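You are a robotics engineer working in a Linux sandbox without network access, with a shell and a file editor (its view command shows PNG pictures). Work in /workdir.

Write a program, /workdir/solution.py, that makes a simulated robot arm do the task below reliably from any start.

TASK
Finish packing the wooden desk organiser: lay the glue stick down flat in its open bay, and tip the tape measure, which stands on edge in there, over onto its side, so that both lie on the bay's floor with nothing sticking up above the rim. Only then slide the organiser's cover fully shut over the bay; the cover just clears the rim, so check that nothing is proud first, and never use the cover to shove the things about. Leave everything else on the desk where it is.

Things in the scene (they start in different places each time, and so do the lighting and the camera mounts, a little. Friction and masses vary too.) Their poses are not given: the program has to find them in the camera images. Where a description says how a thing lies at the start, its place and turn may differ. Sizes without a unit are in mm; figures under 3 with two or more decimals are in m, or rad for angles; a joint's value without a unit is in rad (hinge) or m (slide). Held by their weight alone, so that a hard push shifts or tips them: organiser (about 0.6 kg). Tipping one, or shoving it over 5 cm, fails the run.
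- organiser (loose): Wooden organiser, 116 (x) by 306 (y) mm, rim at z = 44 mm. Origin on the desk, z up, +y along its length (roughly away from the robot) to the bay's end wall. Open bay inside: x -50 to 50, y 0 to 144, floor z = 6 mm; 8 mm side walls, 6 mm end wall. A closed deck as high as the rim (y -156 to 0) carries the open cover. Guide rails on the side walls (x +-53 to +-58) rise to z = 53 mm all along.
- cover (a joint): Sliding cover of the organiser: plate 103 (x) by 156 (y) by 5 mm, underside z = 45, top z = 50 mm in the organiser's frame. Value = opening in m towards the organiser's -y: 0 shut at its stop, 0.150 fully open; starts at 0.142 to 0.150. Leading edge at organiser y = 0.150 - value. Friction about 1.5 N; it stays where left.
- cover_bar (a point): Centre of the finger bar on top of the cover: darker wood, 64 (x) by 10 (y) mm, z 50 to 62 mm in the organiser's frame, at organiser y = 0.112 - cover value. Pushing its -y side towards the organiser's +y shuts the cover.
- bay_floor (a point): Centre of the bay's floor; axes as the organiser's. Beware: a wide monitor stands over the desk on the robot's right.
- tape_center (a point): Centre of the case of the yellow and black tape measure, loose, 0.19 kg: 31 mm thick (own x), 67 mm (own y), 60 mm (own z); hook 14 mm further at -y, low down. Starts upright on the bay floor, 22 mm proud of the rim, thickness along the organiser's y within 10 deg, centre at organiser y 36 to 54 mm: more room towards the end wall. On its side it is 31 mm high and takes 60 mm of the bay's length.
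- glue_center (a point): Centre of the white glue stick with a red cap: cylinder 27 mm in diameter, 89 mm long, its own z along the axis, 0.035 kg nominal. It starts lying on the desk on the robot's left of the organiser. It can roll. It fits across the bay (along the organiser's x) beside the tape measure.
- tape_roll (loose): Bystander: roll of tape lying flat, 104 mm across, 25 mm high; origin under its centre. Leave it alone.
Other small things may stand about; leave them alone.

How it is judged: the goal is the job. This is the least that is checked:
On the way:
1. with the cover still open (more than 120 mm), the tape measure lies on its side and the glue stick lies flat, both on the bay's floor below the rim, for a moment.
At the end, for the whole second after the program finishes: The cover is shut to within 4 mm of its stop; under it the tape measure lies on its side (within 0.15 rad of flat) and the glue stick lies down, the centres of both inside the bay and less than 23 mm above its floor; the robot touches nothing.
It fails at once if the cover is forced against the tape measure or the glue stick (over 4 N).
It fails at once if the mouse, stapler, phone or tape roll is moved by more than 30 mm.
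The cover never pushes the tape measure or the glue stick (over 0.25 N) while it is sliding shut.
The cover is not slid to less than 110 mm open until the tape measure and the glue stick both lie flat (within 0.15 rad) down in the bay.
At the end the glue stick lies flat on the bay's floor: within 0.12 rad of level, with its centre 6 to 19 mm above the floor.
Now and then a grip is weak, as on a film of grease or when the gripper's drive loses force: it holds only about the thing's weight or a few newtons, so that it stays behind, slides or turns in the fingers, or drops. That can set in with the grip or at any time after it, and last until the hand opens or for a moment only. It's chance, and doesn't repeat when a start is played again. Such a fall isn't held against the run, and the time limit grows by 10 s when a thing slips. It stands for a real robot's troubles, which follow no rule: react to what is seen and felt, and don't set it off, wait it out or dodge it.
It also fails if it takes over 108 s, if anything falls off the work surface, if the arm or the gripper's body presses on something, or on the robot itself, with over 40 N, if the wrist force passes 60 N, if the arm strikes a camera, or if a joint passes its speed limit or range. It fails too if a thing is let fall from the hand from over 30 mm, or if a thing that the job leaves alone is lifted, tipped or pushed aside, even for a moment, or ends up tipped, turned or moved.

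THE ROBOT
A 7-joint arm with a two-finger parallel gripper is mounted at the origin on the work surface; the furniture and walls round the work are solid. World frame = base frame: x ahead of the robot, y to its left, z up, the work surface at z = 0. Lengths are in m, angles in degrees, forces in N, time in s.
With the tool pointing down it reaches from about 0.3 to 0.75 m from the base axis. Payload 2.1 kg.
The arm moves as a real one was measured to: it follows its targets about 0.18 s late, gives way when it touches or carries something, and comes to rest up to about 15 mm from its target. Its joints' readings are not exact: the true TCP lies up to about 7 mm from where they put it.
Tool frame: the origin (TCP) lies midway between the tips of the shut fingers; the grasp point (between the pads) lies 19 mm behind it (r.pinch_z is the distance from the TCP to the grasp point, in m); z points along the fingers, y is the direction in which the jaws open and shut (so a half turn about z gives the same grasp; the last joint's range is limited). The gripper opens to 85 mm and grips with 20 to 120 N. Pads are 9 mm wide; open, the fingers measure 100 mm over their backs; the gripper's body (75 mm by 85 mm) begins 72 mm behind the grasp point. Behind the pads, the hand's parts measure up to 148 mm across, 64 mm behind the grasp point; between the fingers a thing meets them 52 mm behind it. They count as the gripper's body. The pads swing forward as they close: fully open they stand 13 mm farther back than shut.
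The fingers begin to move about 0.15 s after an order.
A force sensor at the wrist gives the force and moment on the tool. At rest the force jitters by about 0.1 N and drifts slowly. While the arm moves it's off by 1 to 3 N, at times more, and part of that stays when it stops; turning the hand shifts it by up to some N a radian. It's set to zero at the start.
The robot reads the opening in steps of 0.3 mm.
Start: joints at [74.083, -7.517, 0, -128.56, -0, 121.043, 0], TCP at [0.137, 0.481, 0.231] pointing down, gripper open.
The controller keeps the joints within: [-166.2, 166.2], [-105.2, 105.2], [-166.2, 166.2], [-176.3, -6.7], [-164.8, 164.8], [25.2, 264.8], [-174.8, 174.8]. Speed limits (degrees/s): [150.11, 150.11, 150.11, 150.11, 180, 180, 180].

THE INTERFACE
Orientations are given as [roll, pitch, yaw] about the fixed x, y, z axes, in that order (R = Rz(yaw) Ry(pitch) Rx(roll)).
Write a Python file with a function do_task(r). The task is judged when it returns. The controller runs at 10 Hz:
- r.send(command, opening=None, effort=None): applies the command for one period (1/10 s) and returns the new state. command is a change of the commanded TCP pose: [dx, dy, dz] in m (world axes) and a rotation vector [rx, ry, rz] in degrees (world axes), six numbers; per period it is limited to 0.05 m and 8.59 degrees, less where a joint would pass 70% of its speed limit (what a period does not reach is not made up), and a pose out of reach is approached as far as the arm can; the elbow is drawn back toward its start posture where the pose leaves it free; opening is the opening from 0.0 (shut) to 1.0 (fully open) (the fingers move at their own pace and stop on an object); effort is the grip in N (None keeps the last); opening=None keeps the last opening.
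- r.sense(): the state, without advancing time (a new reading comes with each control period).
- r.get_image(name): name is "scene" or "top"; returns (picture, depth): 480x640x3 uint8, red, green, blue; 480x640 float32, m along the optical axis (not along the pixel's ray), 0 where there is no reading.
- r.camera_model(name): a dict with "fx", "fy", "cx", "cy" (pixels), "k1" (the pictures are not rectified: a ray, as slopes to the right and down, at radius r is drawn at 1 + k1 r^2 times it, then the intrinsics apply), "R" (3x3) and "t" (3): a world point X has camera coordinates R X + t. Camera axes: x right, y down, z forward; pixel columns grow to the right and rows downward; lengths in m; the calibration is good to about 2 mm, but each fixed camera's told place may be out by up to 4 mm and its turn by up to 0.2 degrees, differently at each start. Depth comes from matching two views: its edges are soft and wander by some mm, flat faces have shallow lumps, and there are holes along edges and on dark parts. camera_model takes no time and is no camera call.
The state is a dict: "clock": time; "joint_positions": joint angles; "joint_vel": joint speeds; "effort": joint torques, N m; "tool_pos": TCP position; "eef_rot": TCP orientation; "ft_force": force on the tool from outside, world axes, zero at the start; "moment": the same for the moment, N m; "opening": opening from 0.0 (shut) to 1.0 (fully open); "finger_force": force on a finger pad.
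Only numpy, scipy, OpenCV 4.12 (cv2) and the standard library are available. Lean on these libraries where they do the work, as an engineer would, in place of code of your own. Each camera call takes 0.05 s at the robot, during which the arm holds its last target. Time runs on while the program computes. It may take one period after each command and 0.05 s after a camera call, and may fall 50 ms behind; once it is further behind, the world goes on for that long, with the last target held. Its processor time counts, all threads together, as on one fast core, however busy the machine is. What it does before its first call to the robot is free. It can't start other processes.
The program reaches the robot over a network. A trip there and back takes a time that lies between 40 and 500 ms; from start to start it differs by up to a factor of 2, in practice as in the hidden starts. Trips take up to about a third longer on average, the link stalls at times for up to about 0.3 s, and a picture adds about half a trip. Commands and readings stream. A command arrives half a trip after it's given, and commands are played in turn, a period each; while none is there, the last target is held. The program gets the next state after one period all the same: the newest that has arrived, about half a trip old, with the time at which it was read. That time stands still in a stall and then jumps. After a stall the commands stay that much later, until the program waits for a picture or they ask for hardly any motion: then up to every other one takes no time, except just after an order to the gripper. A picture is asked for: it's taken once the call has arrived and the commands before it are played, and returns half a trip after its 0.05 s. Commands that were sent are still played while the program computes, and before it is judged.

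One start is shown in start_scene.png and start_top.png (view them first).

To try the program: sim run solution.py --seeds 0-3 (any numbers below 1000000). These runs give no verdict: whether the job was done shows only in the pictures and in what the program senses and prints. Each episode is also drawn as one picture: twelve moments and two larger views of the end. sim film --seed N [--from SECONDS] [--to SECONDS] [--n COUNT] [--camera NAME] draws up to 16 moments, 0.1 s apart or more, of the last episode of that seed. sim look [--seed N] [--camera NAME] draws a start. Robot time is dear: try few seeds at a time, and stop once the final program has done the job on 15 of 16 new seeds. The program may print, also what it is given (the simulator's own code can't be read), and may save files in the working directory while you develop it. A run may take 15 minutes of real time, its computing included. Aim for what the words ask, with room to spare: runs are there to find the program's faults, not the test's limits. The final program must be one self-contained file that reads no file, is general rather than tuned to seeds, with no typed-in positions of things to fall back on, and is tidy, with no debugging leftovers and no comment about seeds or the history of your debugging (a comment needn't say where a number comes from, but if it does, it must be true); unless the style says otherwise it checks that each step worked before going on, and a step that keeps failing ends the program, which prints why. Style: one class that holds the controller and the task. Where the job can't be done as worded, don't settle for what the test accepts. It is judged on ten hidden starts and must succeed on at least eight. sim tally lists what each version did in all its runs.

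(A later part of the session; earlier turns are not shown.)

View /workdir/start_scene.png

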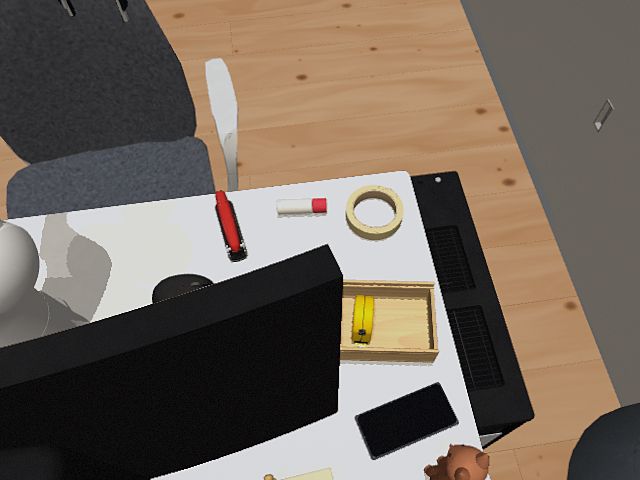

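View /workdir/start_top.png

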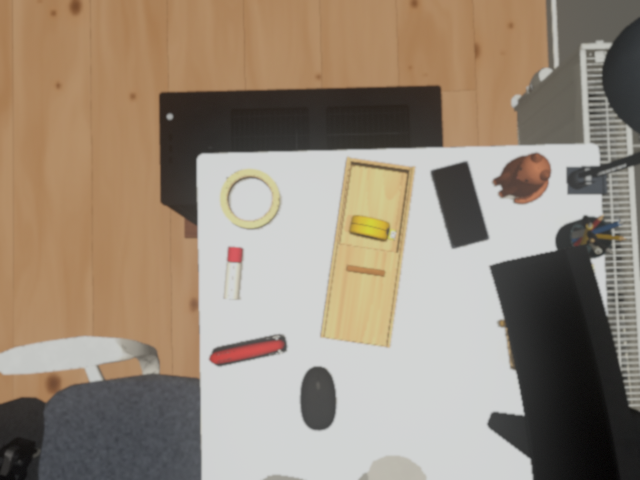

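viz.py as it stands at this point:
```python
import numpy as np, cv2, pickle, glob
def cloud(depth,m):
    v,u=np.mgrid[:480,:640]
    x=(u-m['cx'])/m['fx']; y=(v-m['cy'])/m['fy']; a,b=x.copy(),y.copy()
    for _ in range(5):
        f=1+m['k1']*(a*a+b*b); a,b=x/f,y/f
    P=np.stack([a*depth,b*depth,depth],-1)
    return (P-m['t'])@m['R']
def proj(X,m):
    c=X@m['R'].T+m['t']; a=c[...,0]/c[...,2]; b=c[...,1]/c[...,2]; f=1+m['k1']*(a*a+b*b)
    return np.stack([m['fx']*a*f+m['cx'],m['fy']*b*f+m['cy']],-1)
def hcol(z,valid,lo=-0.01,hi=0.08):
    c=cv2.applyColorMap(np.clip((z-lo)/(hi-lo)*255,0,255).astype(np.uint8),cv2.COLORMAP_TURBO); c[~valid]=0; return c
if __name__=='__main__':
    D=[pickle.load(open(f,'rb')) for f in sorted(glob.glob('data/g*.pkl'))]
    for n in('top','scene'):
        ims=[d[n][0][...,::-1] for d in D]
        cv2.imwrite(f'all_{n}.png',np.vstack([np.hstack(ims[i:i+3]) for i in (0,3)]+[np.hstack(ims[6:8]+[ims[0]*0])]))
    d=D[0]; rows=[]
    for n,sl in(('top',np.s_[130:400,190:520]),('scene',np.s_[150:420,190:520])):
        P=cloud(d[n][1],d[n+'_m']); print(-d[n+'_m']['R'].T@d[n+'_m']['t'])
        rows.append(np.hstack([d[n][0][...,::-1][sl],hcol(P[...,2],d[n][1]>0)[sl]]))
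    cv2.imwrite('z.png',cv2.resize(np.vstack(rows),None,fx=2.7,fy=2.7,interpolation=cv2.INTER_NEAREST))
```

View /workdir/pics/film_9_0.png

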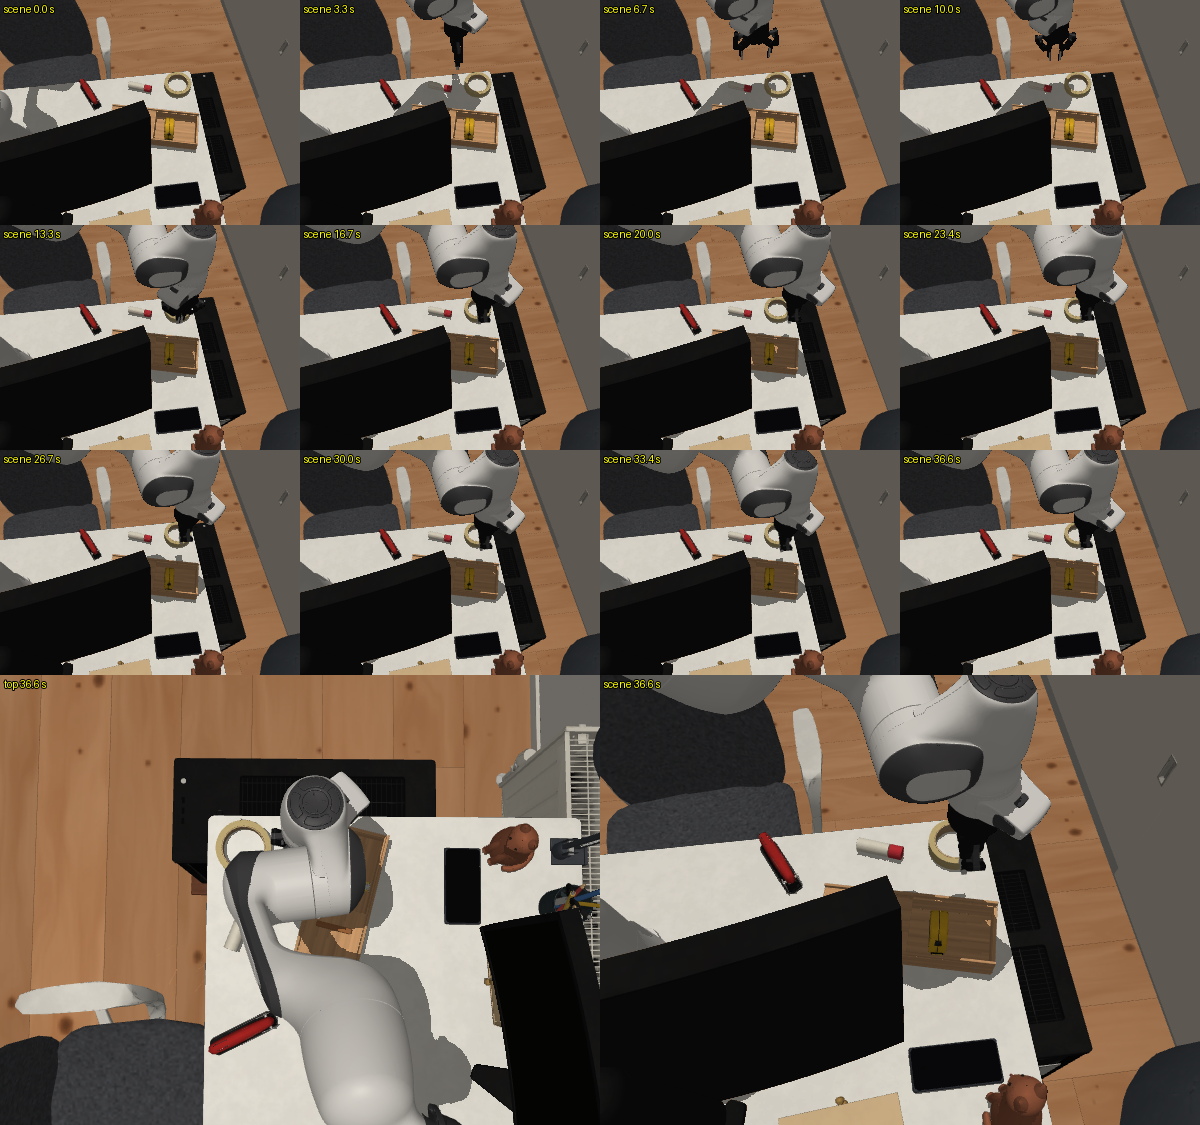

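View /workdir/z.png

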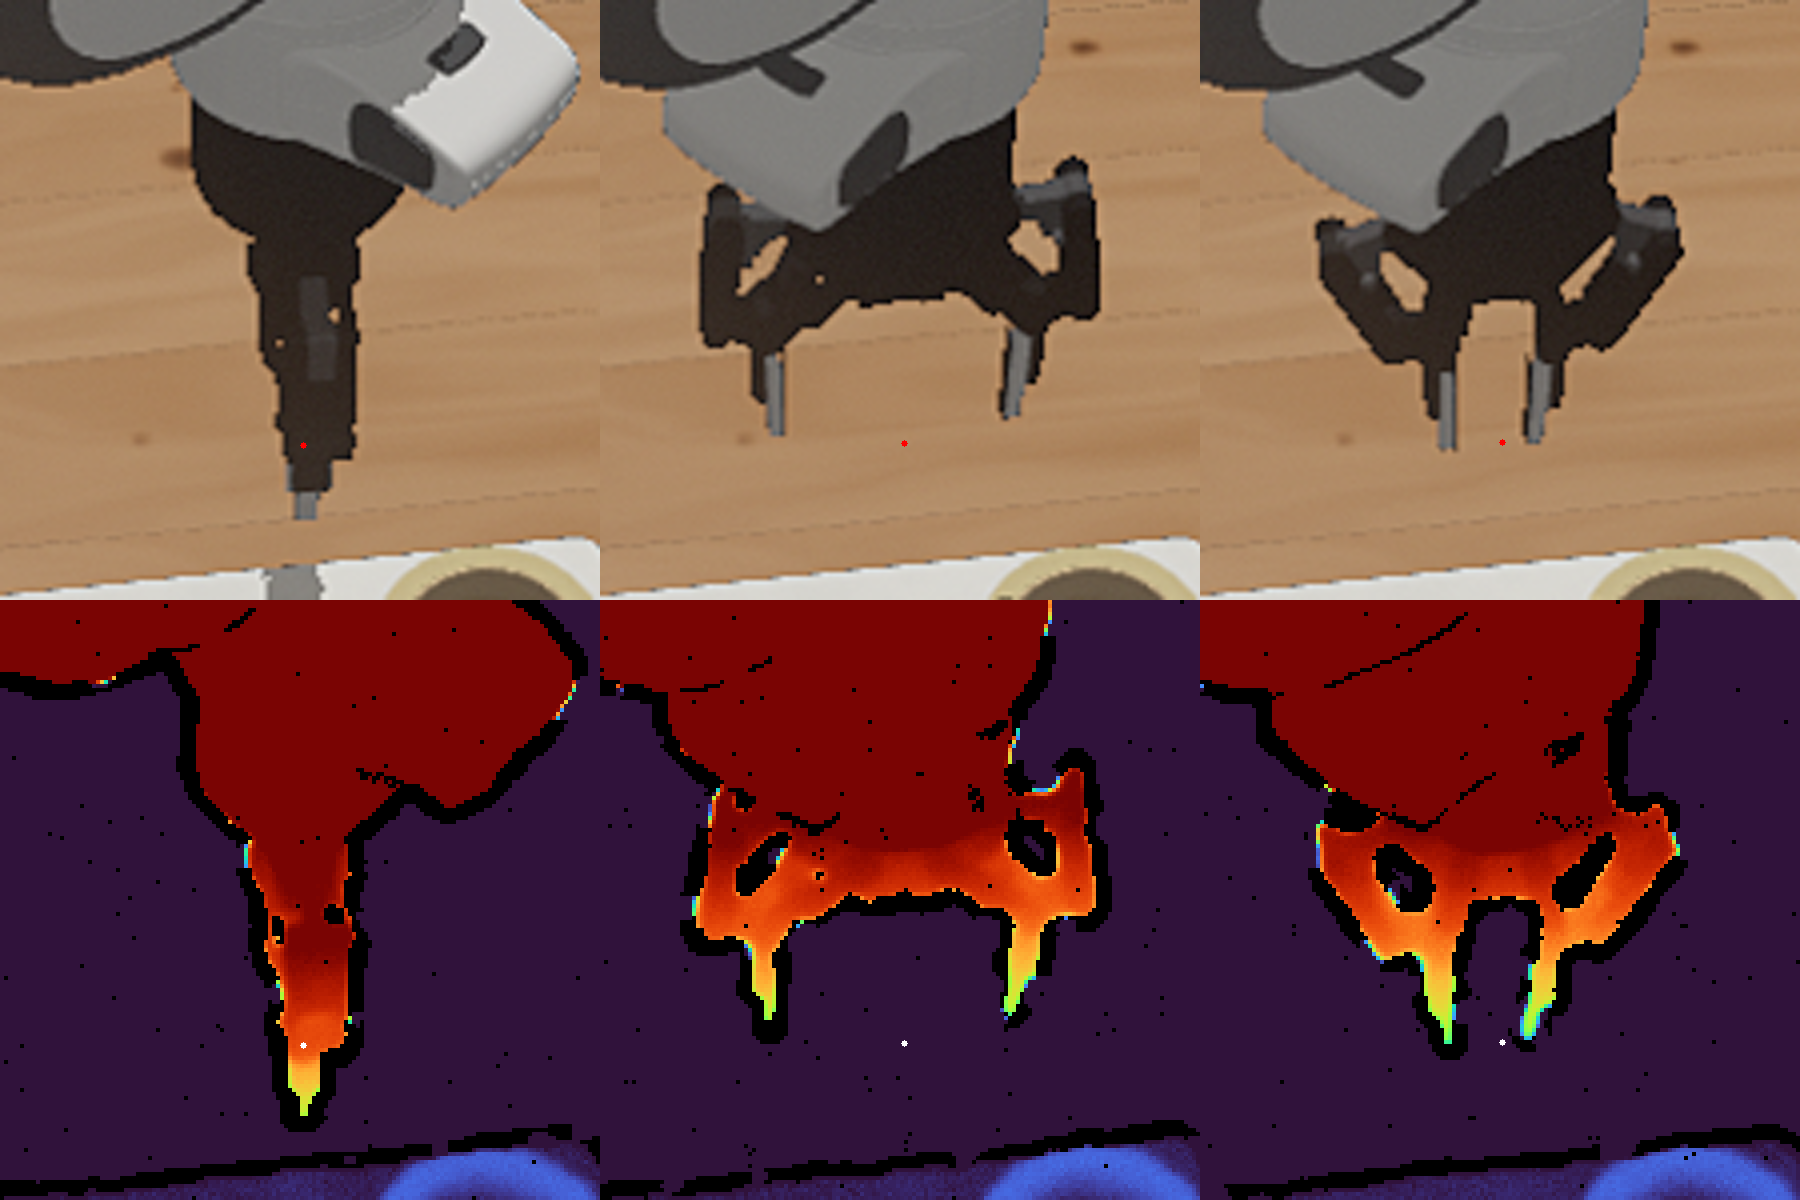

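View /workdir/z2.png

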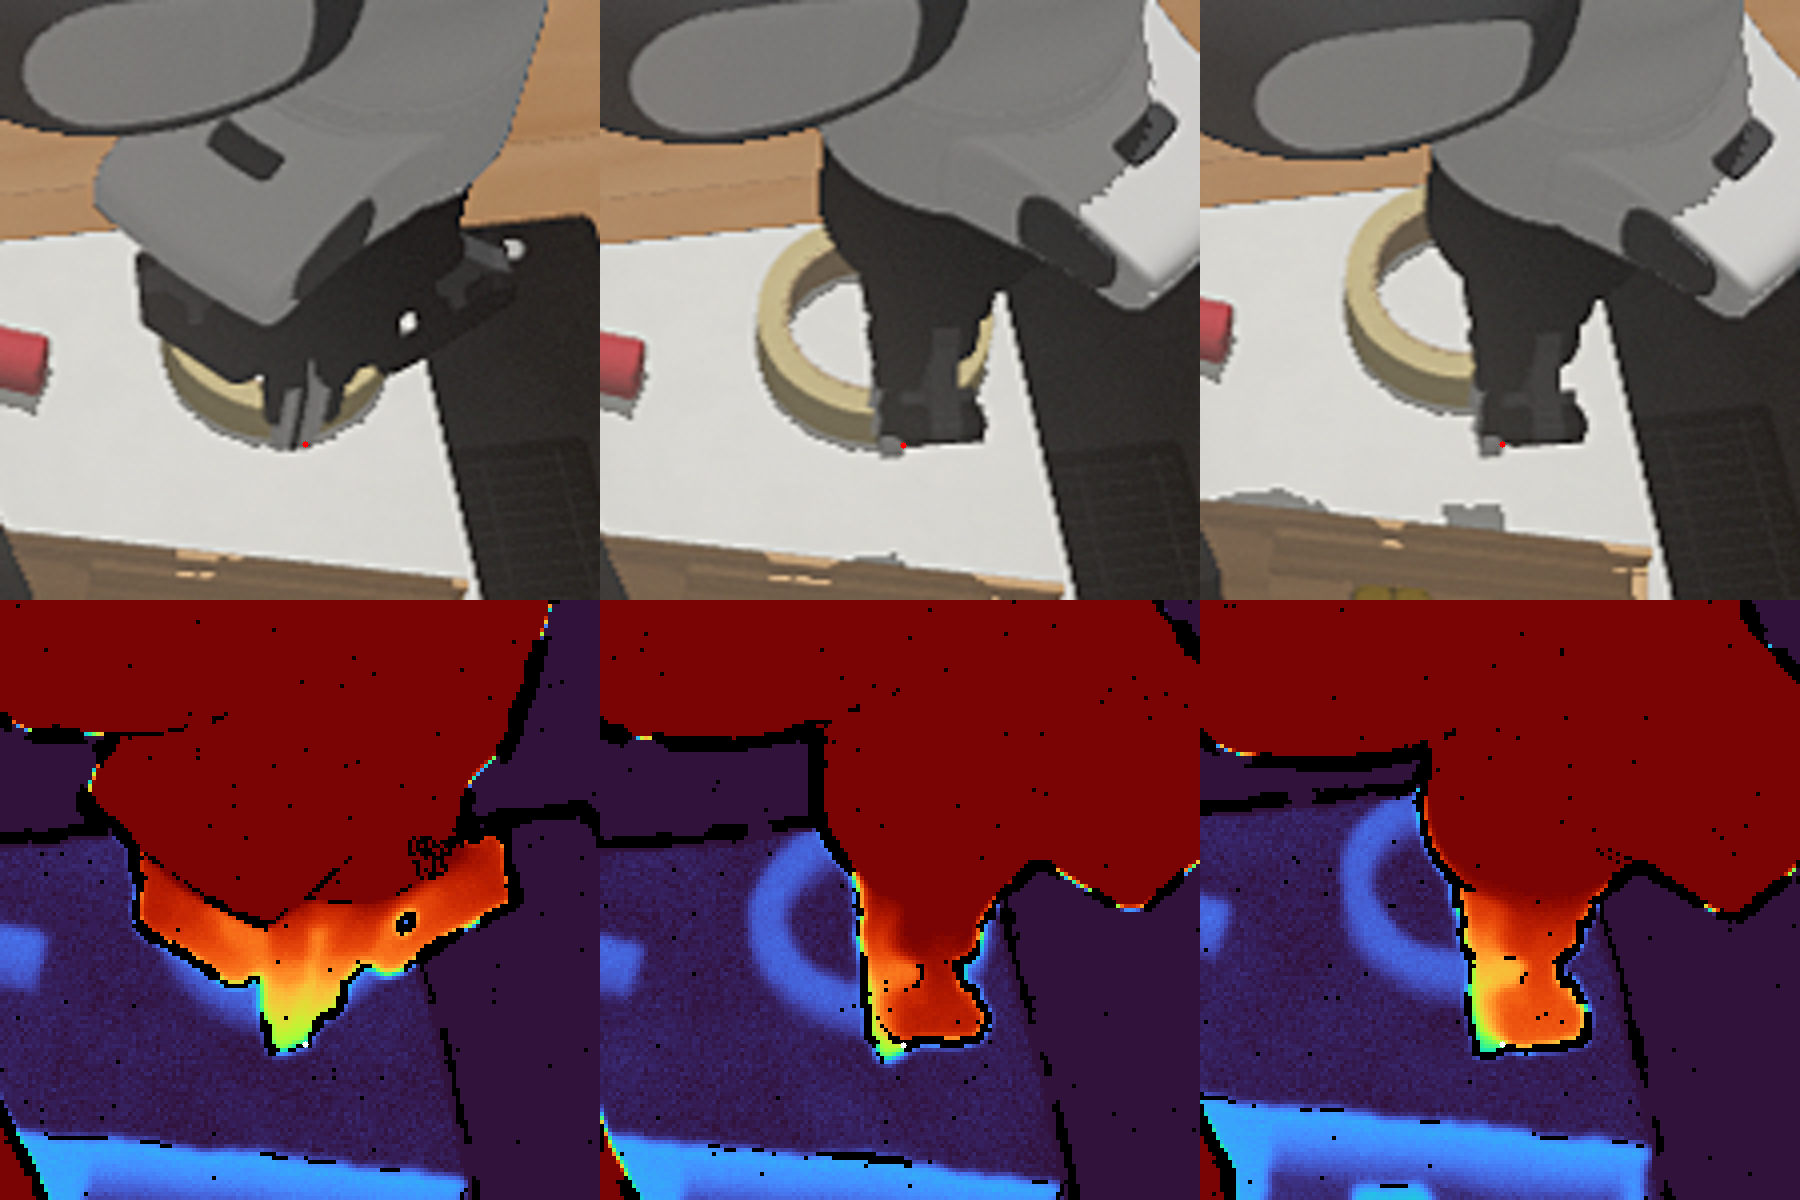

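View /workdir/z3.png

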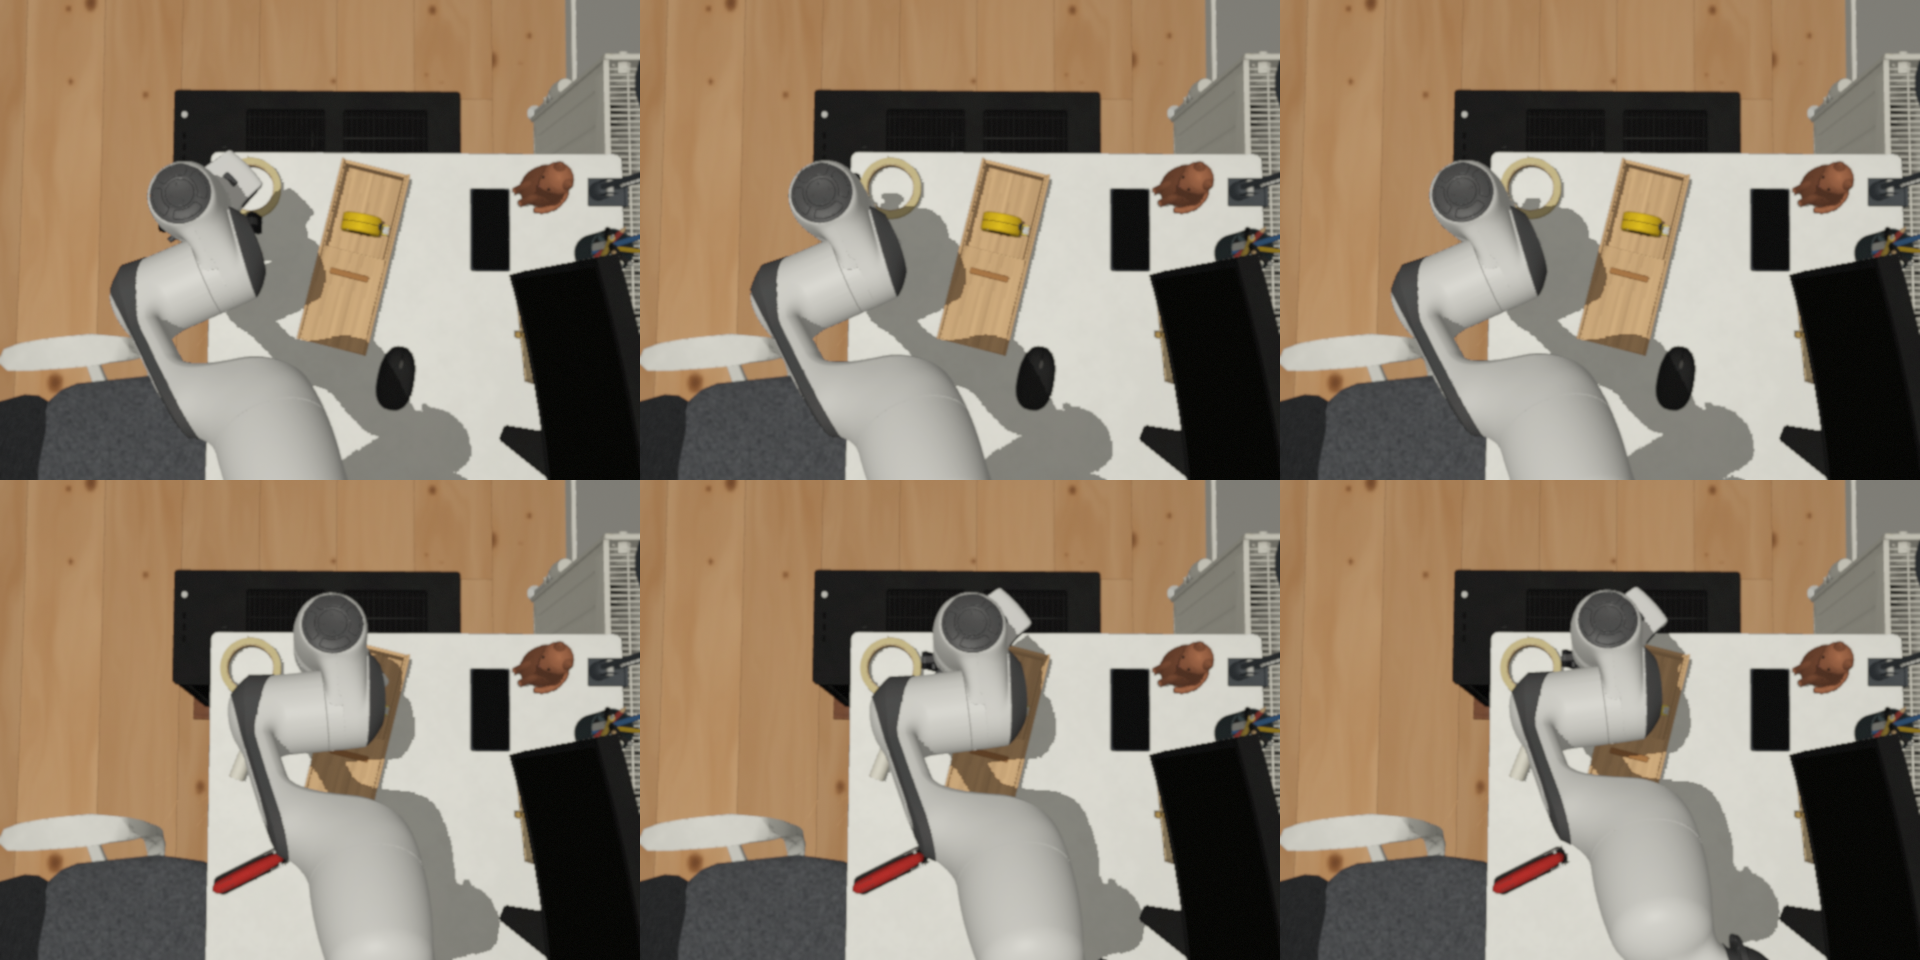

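```bash
cd /workdir; cat > kin.py <<'E'
import numpy as np
from scipy.spatial.transform import Rotation as Ro
DH=[(0,.333,0),(0,0,-90),(0,.316,90),(.0825,0,90),(-.0825,.384,-90),(0,0,90),(.088,0,90)]
def frames(q):
    T=np.eye(4);out=[]
    for (a,d,al),t in zip(DH,np.radians(q)):
        al=np.radians(al);ca,sa,c,s=np.cos(al),np.sin(al),np.cos(t),np.sin(t)
        T=T@np.array([[c,-s,0,a],[s*ca,c*ca,-sa,-d*sa],[s*sa,c*sa,ca,d*ca],[0,0,0,1]]);out.append(T)
    return out
def jac(q,p):
    return np.array([np.r_[np.cross(T[:3,2],p-T[:3,3]),T[:3,2]] for T in frames(q)]).T
E
python3 - <<'E'
from kin import *
from viz import *
np.set_printoptions(precision=2,suppress=True,linewidth=200)
log,shots,mt,ms=pickle.load(open('data/probe.pkl','rb'))
for p,e,s in log[::60]:
    T=frames(s['joint_positions'])[-1]; print(np.linalg.inv(T)@np.r_[s['tool_pos'],1]*1e3, Ro.from_matrix(T[:3,:3]).as_euler('xyz',degrees=True),s['eef_rot'])
for i in range(0,len(log),5):
    p,e,s=log[i]
    J=jac(s['joint_positions'],s['tool_pos']); err=np.r_[p-s['tool_pos'],(Ro.from_euler('xyz',e,degrees=True)*Ro.from_euler('xyz',s['eef_rot'],degrees=True).inv()).as_rotvec()]
    print('%.1f'%s['clock'],p*1e3,s['joint_positions'],np.degrees(np.linalg.pinv(J)@err))
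for f in sorted(glob.glob('data/g*.pkl')):
    d=pickle.load(open(f,'rb'))
    o=[]
    for n in('top','scene'):
        im,de=d[n];P=cloud(de,d[n+'_m']);hsv=cv2.cvtColor(im,cv2.COLOR_RGB2HSV)
        ye=(hsv[...,0]>20)&(hsv[...,0]<35)&(hsv[...,1]>170)&(P[...,2]>.05)&(P[...,2]<.08)&(de>0)&(P[...,1]>-.12)
        desk=(hsv[...,1]<40)&(hsv[...,2]>150)&(abs(P[...,2])<.015)&(de>0)
        o+=[P[ye].mean(0)*1e3,np.median(P[desk][:,2])*1e3]
    P=cloud(d['top'][1],d['top_m']); mon=P[(P[...,2]>.15)&(P[...,2]<1)&(d['top'][1]>0)&(P[...,1]<0)&(P[...,0]>.3)]
    print(*o,'mon',np.percentile(mon,[1,99.5],axis=0).ravel())
E
```

```text
[  -0.     -0.    298.43 1000.  ] [-180.     -0.08   74.08] [-180.     -0.08   74.08]
[  -0.      0.    298.43 1000.  ] [179.65   0.03 -89.05] [179.65   0.03 -89.05]
[  -0.     -0.    298.43 1000.  ] [-179.77    0.19  -30.87] [-179.77    0.19  -30.87]
[  -0.     -0.    298.43 1000.  ] [-179.79    0.09   -1.22] [-179.79    0.09   -1.22]
[  -0.     -0.    298.43 1000.  ] [179.75   0.58  -0.3 ] [179.75   0.58  -0.3 ]
[   0.     -0.    298.43 1000.  ] [179.83  -0.39  -1.27] [179.83  -0.39  -1.27]
0.5 [138.94 480.12 231.54] [  74.08   -7.56   -0.   -128.51   -0.    121.04    0.  ] [-0.12 -0.07 -0.1  -0.15 -0.02  0.09  0.14]
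1.0 [189.9  447.64 215.79] [  73.27   -7.56   -0.91 -128.75   -0.    121.04    0.36] [-2.79 -1.8  -2.33 -4.26 -0.53  2.69  3.87]
1.5 [286.13 386.31 186.07] [  67.48   -7.56   -5.24 -132.38    0.    124.03    4.73] [-4.69 -1.27 -3.75 -4.65 -1.58  4.28  6.38]
2.0 [392.81 318.32 153.11] [  58.81   -6.14  -10.7  -135.01   -0.25  128.65   10.99] [-5.01  4.14 -4.35  0.32 -0.83  4.15  6.55]
2.5 [475.11 265.86 127.69] [  49.78    0.66  -15.14 -132.93   -0.1   133.47   17.71] [-2.96  7.02 -2.94  5.58  2.91  1.29  4.03]
3.0 [500. 250. 120.] [  43.18    8.33  -16.08 -126.71    2.48  134.42   21.96] [-0.55  2.71 -0.27  2.83  1.84 -0.02  1.56]
3.5 [500. 250. 120.] [  40.59    9.97  -14.4  -125.05    2.71  134.42   23.3 ] [-0.03  0.95  0.16  1.2   1.03 -0.04  0.65]
4.5 [500. 250. 120.] [  37.28    9.97  -11.04 -124.95    2.71  134.42   23.59] [ 0.18  0.81 -0.03  1.09  0.17 -0.    1.6 ]
5.0 [500. 250. 120.] [  36.71    9.97  -10.5  -124.94    2.71  134.42   28.83] [ 1.32  0.82 -1.18  1.06  0.36  0.01 15.01]
5.5 [500. 250. 120.] [  36.66    9.97  -10.47 -124.94    2.71  134.42   53.34] [ 1.97  0.83 -1.82  1.06  0.54  0.02 22.65]
6.0 [500. 250. 120.] [  36.66    9.97  -10.47 -124.94    2.72  134.42   85.7 ] [ 1.69  0.83 -1.53  1.06  0.46  0.02 19.27]
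6.5 [500. 250. 120.] [  36.66    9.97  -10.49 -124.94    2.71  134.42  108.81] [ 0.58  0.8  -0.37  1.07  0.13  0.01  5.76]
7.0 [500. 250. 120.] [  36.46    9.97  -10.22 -124.94    2.71  134.42  113.53] [ 0.17  0.78 -0.02  1.08 -0.05  0.    1.17]
8.0 [500. 250. 120.] [  34.31    9.97   -8.03 -124.94    2.71  134.42  113.8 ] [ 0.26  0.72 -0.1   1.07 -0.61  0.02  1.29]
8.5 [500. 250. 120.] [  33.67    9.97   -7.38 -124.94    2.72  134.42  113.86] [ 0.28  0.7  -0.13  1.07 -0.77  0.03  1.35]
9.0 [500. 250. 120.] [  32.58    9.97   -6.27 -124.94    2.71  134.42  113.94] [ 0.32  0.67 -0.17  1.06 -1.05  0.04  1.47]
10.1 [500.76 247.83 120.  ] [  31.28    9.97   -4.96 -124.94    2.48  134.42  114.13] [ 0.2   0.61 -0.28  1.01 -1.13  0.06  1.26]
10.6 [521.12 190.16 120.  ] [  29.89    9.97   -4.92 -124.94    2.17  134.42  114.13] [-2.91 -0.27 -2.12 -0.25 -0.55  0.33 -5.23]
11.1 [549.48 109.82 120.  ] [  23.34    9.97   -6.6  -124.94    2.02  134.42  107.18] [-3.5   0.54 -2.14  0.82  0.11  0.05 -7.43]
11.6 [560.  80. 120.] [  17.46   10.13   -8.06 -124.5     2.02  134.42   99.69] [-1.08  1.55 -0.38  2.01  0.33 -0.39 -3.22]
12.1 [560.  80. 120.] [  15.91   10.64   -7.82 -123.91    2.02  134.42   98.17] [-0.24  1.04  0.12  1.46  0.15 -0.41 -1.55]
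13.1 [560.  80. 120.] [  14.25   10.64   -6.12 -123.88    2.02  134.42   98.17] [-0.21  1.    0.08  1.43 -0.33 -0.41 -1.87]
13.6 [560.  80. 120.] [  13.32   10.64   -5.1  -123.86    1.95  134.42   93.2 ] [ -1.39   1.     1.21   1.48  -0.84  -0.48 -15.28]
14.1 [560.  80. 120.] [  10.63   10.64   -2.33 -123.82    1.1   134.42   70.35] [ -2.17   0.98   1.98   1.45  -0.96  -0.49 -24.04]
14.6 [560.  80. 120.] [   7.65   10.64    0.7  -123.78    0.24  134.42   39.05] [ -1.9    0.98   1.72   1.38  -0.88  -0.47 -21.12]
15.1 [560.  80. 120.] [   5.82   10.64    2.54 -123.76   -0.19  134.42   14.56] [-0.54  0.96  0.36  1.32 -0.62 -0.41 -5.87]
15.6 [560.  80. 120.] [   5.72   10.64    2.62 -123.75   -0.19  134.42   10.11] [-0.14  0.95 -0.02  1.3  -0.54 -0.39 -1.47]
16.6 [561.5  80.  120. ] [   5.72   10.64    2.62 -123.75   -0.19  134.42    9.95] [-0.14  1.17 -0.05  1.62 -0.55 -0.48 -1.33]
17.1 [569.  80. 120.] [   5.72   11.02    2.62 -123.14   -0.19  134.42    9.9 ] [-0.18  1.91 -0.1   2.59 -0.59 -0.96 -1.36]
17.6 [576.5  80.  120. ] [   5.72   12.14    2.43 -121.72   -0.19  134.42    9.72] [-0.13  1.9  -0.06  2.8  -0.6  -1.48 -1.28]
18.1 [584.  80. 120.] [   5.72   13.29    2.25 -120.1    -0.19  134.04    9.55] [-0.08  1.87 -0.02  2.83 -0.6  -1.63 -1.21]
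18.6 [590.  80. 120.] [   5.86   14.33    2.01 -118.57   -0.19  133.55    9.43] [-0.08  1.73 -0.    2.64 -0.56 -1.57 -1.2 ]
19.1 [590.  80. 120.] [   6.02   15.03    1.8  -117.59   -0.19  133.23    9.36] [-0.07  1.04  0.04  1.68 -0.49 -1.27 -1.18]
19.6 [588.5  80.  120. ] [   6.18   15.03    1.64 -117.57   -0.19  133.21    9.35] [-0.07  0.8   0.06  1.32 -0.43 -1.14 -1.19]
20.1 [581.  80. 120.] [   6.33   15.03    1.53 -117.57   -0.19  133.17    9.34] [-0.05 -0.32  0.09 -0.34 -0.36 -0.56 -1.13]
20.6 [573.5  80.  120. ] [   6.5    15.03    1.45 -117.57   -0.19  133.07    9.34] [-0.06 -1.44  0.1  -1.99 -0.3   0.07 -1.07]
21.1 [566.  80. 120.] [   6.65   14.97    1.39 -118.16   -0.19  133.07    9.34] [-0.06 -2.5   0.1  -3.05 -0.26  0.61 -0.99]
21.6 [560.  80. 120.] [   6.78   13.98    1.34 -119.47   -0.19  133.07    9.34] [-0.06 -2.4   0.1  -3.02 -0.22  0.99 -0.93]
22.1 [560.  80. 120.] [   6.89   13.17    1.29 -120.51   -0.19  133.07    9.34] [-0.09 -1.59  0.07 -1.96 -0.2   0.97 -0.94]
22.6 [560.   81.5 120. ] [   6.96   13.16    1.22 -120.53   -0.19  133.07    9.34] [ 0.01 -1.54  0.13 -1.89 -0.19  0.96 -0.8 ]
23.1 [560.  89. 120.] [   7.26   13.16    1.19 -120.53   -0.19  133.07    9.34] [ 0.33 -1.38  0.27 -1.65 -0.23  0.88 -0.03]
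23.6 [560.   96.5 120. ] [   7.95   13.16    1.19 -120.53   -0.19  133.07    9.34] [ 0.44 -1.2   0.22 -1.39 -0.21  0.8   0.71]
24.1 [560. 104. 120.] [   8.5    13.16    1.19 -120.53   -0.19  133.07    9.34] [ 0.62 -1.    0.23 -1.11 -0.21  0.72  1.45]
24.6 [560. 110. 120.] [   9.07   13.16    1.19 -120.53   -0.19  133.07    9.51] [ 0.68 -0.84  0.2  -0.86 -0.2   0.64  1.87]
25.1 [560. 110. 120.] [   9.69   13.16    1.19 -120.53   -0.19  133.07   10.11] [ 0.28 -0.83 -0.03 -0.85 -0.14  0.63  1.23]
25.6 [560.  108.5 120. ] [   9.7    13.16    1.19 -120.53   -0.19  133.07   10.12] [ 0.18 -0.87 -0.09 -0.91 -0.13  0.65  1.06]
26.1 [560. 101. 120.] [   9.7    13.16    1.05 -120.53   -0.19  133.07   10.12] [-0.23 -1.08 -0.28 -1.21 -0.03  0.75  0.26]
26.6 [560.   93.5 120. ] [   9.7    13.16    0.53 -120.53   -0.19  133.07   10.12] [-0.46 -1.28 -0.28 -1.5   0.12  0.84 -0.58]
27.1 [560.  86. 120.] [   9.7    13.16   -0.01 -120.53   -0.19  133.07   10.12] [-0.68 -1.46 -0.27 -1.77  0.26  0.92 -1.42]
27.6 [560.  80. 120.] [   9.31   13.16   -0.32 -120.53   -0.19  133.07   10.12] [-0.7  -1.59 -0.15 -1.96  0.3   0.98 -2.05]
28.1 [560.  80. 120.] [   8.88   13.16   -0.44 -120.53   -0.19  133.07    9.83] [-0.39 -1.58  0.08 -1.94  0.27  0.98 -1.74]
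28.4 [560.   80.  118.5] [   8.88   13.16   -0.44 -120.53   -0.19  133.07    9.82] [-0.39 -1.45  0.08 -2.    0.27  1.17 -1.74]
29.1 [560.  80. 111.] [   8.88   13.16   -0.44 -120.81   -0.19  133.3     9.82] [-0.39 -0.75  0.08 -1.99  0.27  1.92 -1.74]
29.6 [560.   80.  103.5] [   8.87   13.16   -0.44 -121.61   -0.19  134.21    9.82] [-0.4  -0.02  0.09 -1.43  0.28  1.98 -1.75]
30.1 [560.  80.  96.] [   8.87   13.4    -0.44 -122.22   -0.19  135.15    9.82] [-0.4   0.49  0.1  -1.05  0.29  2.01 -1.75]
30.6 [560.  80.  90.] [   8.86   14.09   -0.44 -122.41   -0.19  136.02    9.82] [-0.41  0.41  0.12 -1.01  0.29  1.91 -1.75]
31.1 [560.  80.  90.] [   8.85   14.65   -0.44 -122.54   -0.19  136.7     9.82] [-0.42 -0.13  0.14 -0.86  0.28  1.24 -1.75]
32.2 [560.   80.   91.5] [   8.84   14.65   -0.44 -122.54   -0.19  136.71    9.82] [-0.42 -0.28  0.14 -0.82  0.28  1.03 -1.75]
32.8 [560.  80.  99.] [   8.84   14.65   -0.44 -122.54   -0.19  136.71    9.82] [-0.41 -1.04  0.14 -0.63  0.28  0.07 -1.75]
33.3 [560.   80.  106.5] [   8.84   14.32   -0.44 -122.54   -0.19  136.71    9.82] [-0.41 -1.46  0.14 -0.41  0.28 -0.89 -1.76]
33.8 [560.  80. 114.] [   8.84   13.54   -0.44 -122.54   -0.19  136.44    9.82] [-0.4  -1.42  0.12 -0.16  0.29 -1.6  -1.77]
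34.3 [560.  80. 120.] [   8.84   12.68   -0.44 -122.54   -0.19  135.59    9.82] [-0.38 -1.12  0.1   0.07  0.3  -1.55 -1.77]
34.8 [560.  80. 120.] [   8.84   12.25   -0.44 -122.54   -0.19  135.18    9.82] [-0.37 -0.68  0.1   0.08  0.3  -1.14 -1.77]
[512.06  18.59  61.1 ] 0.30606454239072467 [507.88  11.7   64.37] 3.547127223602949 mon [ 0.3  -0.33  0.16  0.63 -0.18  0.58]
[500.49  53.05  60.91] 1.426733014402755 [501.53  49.25  60.7 ] -0.6111661484562044 mon [ 0.3  -0.38  0.16  0.67 -0.18  0.58]
[492.38  13.13  59.98] -0.24392845003528654 [499.09   1.64  61.53] 1.1374478751036834 mon [ 0.3  -0.37  0.16  0.67 -0.18  0.58]
[513.71   9.51  60.69] 0.4533137246303206 [509.03   6.87  60.37] -1.7328226453358242 mon [ 0.3  -0.37  0.16  0.67 -0.18  0.58]
[505.25 -13.92  55.75] -7.831646404108911 [505.92 -17.62  61.99] 1.0530219294471381 mon [ 0.3  -0.37  0.16  0.67 -0.18  0.57]
[505.55 -35.07  58.45] -1.7869161024315838 [507.95 -42.08  61.6 ] 0.7028720885601573 mon [ 0.3  -0.37  0.16  0.67 -0.18  0.57]
[504.51 -52.91  62.44] 0.6138342898730076 [504.61 -53.69  61.56] 0.28450315263967074 mon [ 0.3  -0.38  0.16  0.68 -0.18  0.58]
[512.2   48.86  59.61] -2.5674488968924316 [508.09  41.4   61.23] -0.5357071323300379 mon [ 0.3  -0.37  0.16  0.68 -0.18  0.57]
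```

```bash
cd /workdir; python3 - <<'E'
from kin import *
from viz import *
np.set_printoptions(precision=2,suppress=True,linewidth=220)
log,shots,mt,ms=pickle.load(open('data/probe.pkl','rb'))
Kq=np.diag([40,30,50,25,35,25,10.])
for i in range(135,len(log)-3,3):
    p,e,_=log[i]; s=log[i+2][2]
    q=s['joint_positions'];J=jac(q,s['tool_pos']); err=np.r_[p-s['tool_pos'],(Ro.from_euler('xyz',e,degrees=True)*Ro.from_euler('xyz',s['eef_rot'],degrees=True).inv()).as_rotvec()]
    T=frames(q)[-1];Jf=jac(q,T[:3,3]+.107*T[:3,2]); dq=np.linalg.pinv(J)@err
    o=[((Kq+Jf.T@np.diag([k,k,k,15,15,15])@Jf)@dq)[[1,3,5]] for k in(400,750)]
    print('%.1f'%s['clock'],p*1e3,s['joint_vel'][[1,3,5]],np.degrees(dq[[1,3,5]]),*o,s['effort'][[1,3,5]])
E
```

```text
16.8 [561.5  80.  120. ] [ 0.03  0.42 -0.08] [ 1.17  1.6  -0.48] [0.65 1.57 0.08] [0.68 2.34 0.35] [-34.16  22.51   2.4 ]
17.1 [566.  80. 120.] [ 2.05  2.74 -0.02] [ 1.46  1.96 -0.77] [ 1.01  1.71 -0.07] [1.16 2.52 0.22] [-34.31  22.4    2.21]
17.4 [570.5  80.  120. ] [ 2.39  2.95 -0.02] [ 1.46  2.1  -1.07] [ 0.95  1.81 -0.23] [1.02 2.7  0.09] [-34.84  22.47   2.04]
17.7 [575.  80. 120.] [ 2.28  2.96 -0.39] [ 1.43  2.16 -1.37] [ 0.93  1.79 -0.41] [ 0.95  2.68 -0.1 ] [-35.26  22.49   1.89]
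18.0 [579.5  80.  120. ] [ 2.24  3.25 -1.01] [ 1.48  2.25 -1.45] [ 0.95  1.86 -0.44] [ 0.96  2.78 -0.12] [-35.64  22.54   1.91]
18.3 [584.  80. 120.] [ 2.21  3.19 -1.02] [ 1.46  2.23 -1.44] [ 0.96  1.81 -0.45] [ 0.98  2.69 -0.13] [-36.08  22.61   1.88]
18.6 [588.5  80.  120. ] [ 1.97  2.84 -0.88] [ 1.5   2.31 -1.47] [ 0.98  1.88 -0.44] [ 1.    2.79 -0.12] [-36.49  22.63   1.92]
18.9 [590.  80. 120.] [ 1.24  1.57 -0.45] [ 1.17  1.84 -1.32] [ 0.8   1.42 -0.46] [ 0.82  2.12 -0.22] [-36.9   22.62   1.9 ]
19.2 [590.  80. 120.] [ 0.    0.09 -0.08] [ 1.03  1.67 -1.26] [ 0.67  1.3  -0.46] [ 0.64  1.94 -0.23] [-36.97  22.71   1.91]
19.5 [590.  80. 120.] [ 0.   -0.    0.02] [ 1.03  1.66 -1.25] [ 0.68  1.28 -0.45] [ 0.67  1.91 -0.23] [-36.94  22.72   1.92]
19.8 [588.5  80.  120. ] [-0.01 -0.04  0.03] [ 0.8   1.32 -1.14] [ 0.58  0.95 -0.47] [ 0.57  1.43 -0.3 ] [-36.98  22.62   1.91]
20.1 [584.  80. 120.] [-0.01  0.02 -0.2 ] [ 0.13  0.33 -0.77] [ 0.23  0.01 -0.48] [ 0.25  0.03 -0.47] [-37.33  21.66   1.89]
20.4 [579.5  80.  120. ] [-0.05  0.02 -0.18] [-0.55 -0.67 -0.4 ] [-0.12 -0.93 -0.48] [-0.09 -1.36 -0.63] [-37.66  20.74   1.88]
20.7 [575.  80. 120.] [-0.03 -0.82  0.11] [-1.22 -1.61 -0.04] [-0.56 -1.74 -0.46] [-0.6  -2.55 -0.75] [-38.24  20.12   1.95]
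21.0 [570.5  80.  120. ] [ 0.02 -1.31  0.04] [-1.89 -2.29  0.29] [-1.51 -1.91 -0.28] [-1.98 -2.68 -0.6 ] [-39.21  20.19   2.18]
21.3 [566.  80. 120.] [-2.19 -2.83  0.07] [-2.16 -2.55  0.6 ] [-2.   -1.84 -0.05] [-2.72 -2.52 -0.37] [-38.97  20.11   2.37]
21.6 [561.5  80.  120. ] [-2.3  -3.04 -0.02] [-2.17 -2.69  0.89] [-1.92 -2.    0.09] [-2.51 -2.8  -0.26] [-38.51  20.05   2.51]
21.9 [560.  80. 120.] [-1.51 -1.8  -0.09] [-1.75 -2.15  0.97] [-1.71 -1.4   0.29] [-2.28 -1.94  0.04] [-38.03  20.11   2.67]
22.1 [560.  80. 120.] [-0.18 -0.21  0.1 ] [-1.58 -1.95  0.97] [-1.58 -1.23  0.33] [-2.09 -1.7   0.11] [-37.92  19.99   2.64]
22.5 [560.  80. 120.] [ 0.04  0.1  -0.05] [-1.58 -1.94  0.97] [-1.6  -1.19  0.34] [-2.13 -1.64  0.12] [-37.98  20.     2.67]
22.8 [560.   81.5 120. ] [ 0.01  0.02 -0.1 ] [-1.54 -1.89  0.96] [-1.58 -1.15  0.34] [-2.12 -1.57  0.13] [-37.98  20.03   2.64]
23.1 [560.  86. 120.] [ 0.01 -0.05  0.06] [-1.45 -1.75  0.91] [-1.54 -1.    0.35] [-2.08 -1.36  0.17] [-37.92  20.17   2.68]
23.4 [560.   90.5 120. ] [0.01 0.05 0.03] [-1.34 -1.6   0.87] [-1.49 -0.85  0.36] [-2.04 -1.12  0.21] [-37.91  20.32   2.66]
23.7 [560.  95. 120.] [-0.02  0.1   0.05] [-1.23 -1.44  0.82] [-1.44 -0.69  0.37] [-1.99 -0.88  0.24] [-37.8   20.46   2.7 ]
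24.0 [560.   99.5 120. ] [-0.04 -0.    0.02] [-1.12 -1.27  0.77] [-1.39 -0.52  0.38] [-1.95 -0.63  0.28] [-37.77  20.65   2.7 ]
24.3 [560. 104. 120.] [-0.01 -0.01  0.  ] [-1.   -1.1   0.71] [-1.33 -0.35  0.39] [-1.9  -0.37  0.32] [-37.71  20.78   2.69]
24.6 [560.  108.5 120. ] [-0.01  0.08  0.02] [-0.88 -0.92  0.66] [-1.28 -0.17  0.4 ] [-1.85 -0.1   0.37] [-37.67  20.91   2.72]
24.9 [560. 110. 120.] [-0.02 -0.03  0.04] [-0.83 -0.85  0.63] [-1.25 -0.09  0.41] [-1.83  0.01  0.38] [-37.62  21.08   2.72]
25.2 [560. 110. 120.] [-0.05 -0.04 -0.04] [-0.83 -0.85  0.63] [-1.25 -0.09  0.41] [-1.83  0.01  0.38] [-37.64  21.1    2.7 ]
25.5 [560. 110. 120.] [ 0.06  0.02 -0.04] [-0.83 -0.85  0.63] [-1.25 -0.09  0.41] [-1.83  0.01  0.38] [-37.6   21.08   2.72]
25.8 [560.  108.5 120. ] [ 0.02 -0.08 -0.02] [-0.87 -0.91  0.65] [-1.27 -0.15  0.4 ] [-1.85 -0.08  0.37] [-37.64  21.06   2.72]
26.1 [560. 104. 120.] [-0.04  0.06  0.01] [-1.   -1.09  0.71] [-1.33 -0.34  0.39] [-1.9  -0.35  0.32] [-37.67  20.94   2.7 ]
26.4 [560.   99.5 120. ] [-0.06  0.07 -0.07] [-1.12 -1.27  0.76] [-1.39 -0.51  0.38] [-1.95 -0.62  0.28] [-37.74  20.79   2.72]
26.7 [560.  95. 120.] [0.02 0.01 0.01] [-1.24 -1.44  0.82] [-1.45 -0.68  0.37] [-2.01 -0.87  0.24] [-37.82  20.6    2.68]
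26.9 [560.   90.5 120. ] [-0.02 -0.02 -0.05] [-1.35 -1.6   0.87] [-1.5  -0.85  0.36] [-2.06 -1.12  0.21] [-37.85  20.49   2.69]
27.3 [560.  86. 120.] [ 0.06  0.06 -0.03] [-1.46 -1.76  0.92] [-1.55 -1.    0.35] [-2.1  -1.35  0.17] [-37.93  20.3    2.67]
27.6 [560.   81.5 120. ] [-0.02 -0.08  0.03] [-1.56 -1.9   0.97] [-1.59 -1.15  0.35] [-2.13 -1.58  0.14] [-37.97  20.15   2.69]
27.9 [560.  80. 120.] [0.06 0.02 0.04] [-1.59 -1.95  0.98] [-1.61 -1.2   0.34] [-2.15 -1.64  0.13] [-38.02  20.05   2.68]
28.2 [560.  80. 120.] [0.03 0.07 0.01] [-1.58 -1.94  0.98] [-1.61 -1.19  0.34] [-2.14 -1.64  0.13] [-38.04  20.02   2.65]
28.4 [560.  80. 120.] [ 0.03 -0.06  0.01] [-1.58 -1.94  0.98] [-1.61 -1.19  0.34] [-2.15 -1.64  0.13] [-38.    20.03   2.68]
28.8 [560.   80.  118.5] [-0.07 -0.01 -0.04] [-1.45 -2.    1.17] [-1.19 -1.47  0.38] [-1.43 -2.13  0.12] [-37.89  19.95   2.68]
29.1 [560.  80. 114.] [ 0.01 -1.65  1.73] [-1.03 -1.88  1.53] [-0.35 -1.74  0.5 ] [-0.03 -2.7   0.19] [-37.13  19.94   2.76]
29.4 [560.   80.  109.5] [-0.02 -1.56  1.82] [-0.6  -1.56  1.58] [ 0.3  -1.72  0.51] [ 0.97 -2.77  0.21] [-36.43  19.86   2.77]
29.7 [560.  80. 105.] [ 0.05 -1.46  1.8 ] [-0.16 -1.24  1.62] [ 0.96 -1.71  0.51] [ 1.99 -2.86  0.22] [-35.64  19.78   2.76]
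30.0 [560.   80.  100.5] [ 1.01 -0.77  1.89] [ 0.17 -0.98  1.63] [ 1.44 -1.68  0.5 ] [ 2.73 -2.89  0.22] [-35.37  19.67   2.76]
30.3 [560.  80.  96.] [ 1.54 -0.44  1.99] [ 0.2  -0.94  1.62] [ 1.44 -1.64  0.51] [ 2.72 -2.82  0.22] [-35.6   19.58   2.77]
30.6 [560.   80.   91.5] [ 1.17 -0.37  1.57] [ 0.26 -0.97  1.72] [ 1.63 -1.77  0.53] [ 3.05 -3.07  0.22] [-35.69  19.46   2.78]
30.9 [560.  80.  90.] [ 1.29 -0.13  1.21] [-0.01 -0.87  1.35] [ 0.84 -1.25  0.46] [ 1.68 -2.13  0.25] [-36.06  19.5    2.78]
31.2 [560.  80.  90.] [ 0.04 -0.03  0.01] [-0.13 -0.86  1.23] [ 0.53 -1.09  0.45] [ 1.17 -1.82  0.26] [-36.03  19.45   2.74]
31.5 [560.  80.  90.] [ 0.02 -0.03  0.04] [-0.13 -0.86  1.23] [ 0.53 -1.09  0.45] [ 1.17 -1.82  0.26] [-36.02  19.46   2.78]
32.5 [560.   80.   91.5] [ 0.04  0.02 -0.08] [-0.28 -0.82  1.03] [ 0.11 -0.83  0.41] [ 0.45 -1.34  0.27] [-36.47  19.73   2.72]
32.8 [560.  80.  96.] [-0.02  0.01 -0.09] [-0.74 -0.71  0.46] [-1.15 -0.04  0.32] [-1.7   0.09  0.31] [-37.71  20.5    2.65]
33.1 [560.   80.  100.5] [-0.95  0.06  0.02] [-1.12 -0.58 -0.12] [-2.19  0.61  0.18] [-3.49  1.27  0.28] [-38.41  20.99   2.46]
33.4 [560.  80. 105.] [-1.57 -0.06  0.03] [-1.14 -0.45 -0.7 ] [-2.14  0.56 -0.19] [-3.49  1.22 -0.09] [-38.01  20.92   2.05]
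33.7 [560.   80.  109.5] [-1.48 -0.01 -1.26] [-1.16 -0.3  -1.19] [-2.16  0.6  -0.47] [-3.6   1.32 -0.36] [-37.94  21.16   1.88]
34.0 [560.  80. 114.] [-1.76 -0.03 -1.69] [-1.07 -0.15 -1.28] [-2.16  0.77 -0.49] [-3.63  1.59 -0.35] [-37.73  21.43   1.89]
34.3 [560.   80.  118.5] [-1.69  0.02 -1.82] [-0.98  0.02 -1.35] [-2.14  0.96 -0.49] [-3.65  1.87 -0.32] [-37.54  21.72   1.9 ]
34.6 [560.  80. 120.] [-0.51 -0.09 -0.43] [-0.71  0.08 -1.17] [-1.57  0.73 -0.46] [-2.7   1.42 -0.34] [-37.12  21.68   1.89]
34.9 [560.  80. 120.] [ 0.03 -0.08 -0.06] [-0.68  0.08 -1.14] [-1.52  0.71 -0.45] [-2.61  1.38 -0.33] [-37.22  21.76   1.9 ]
```

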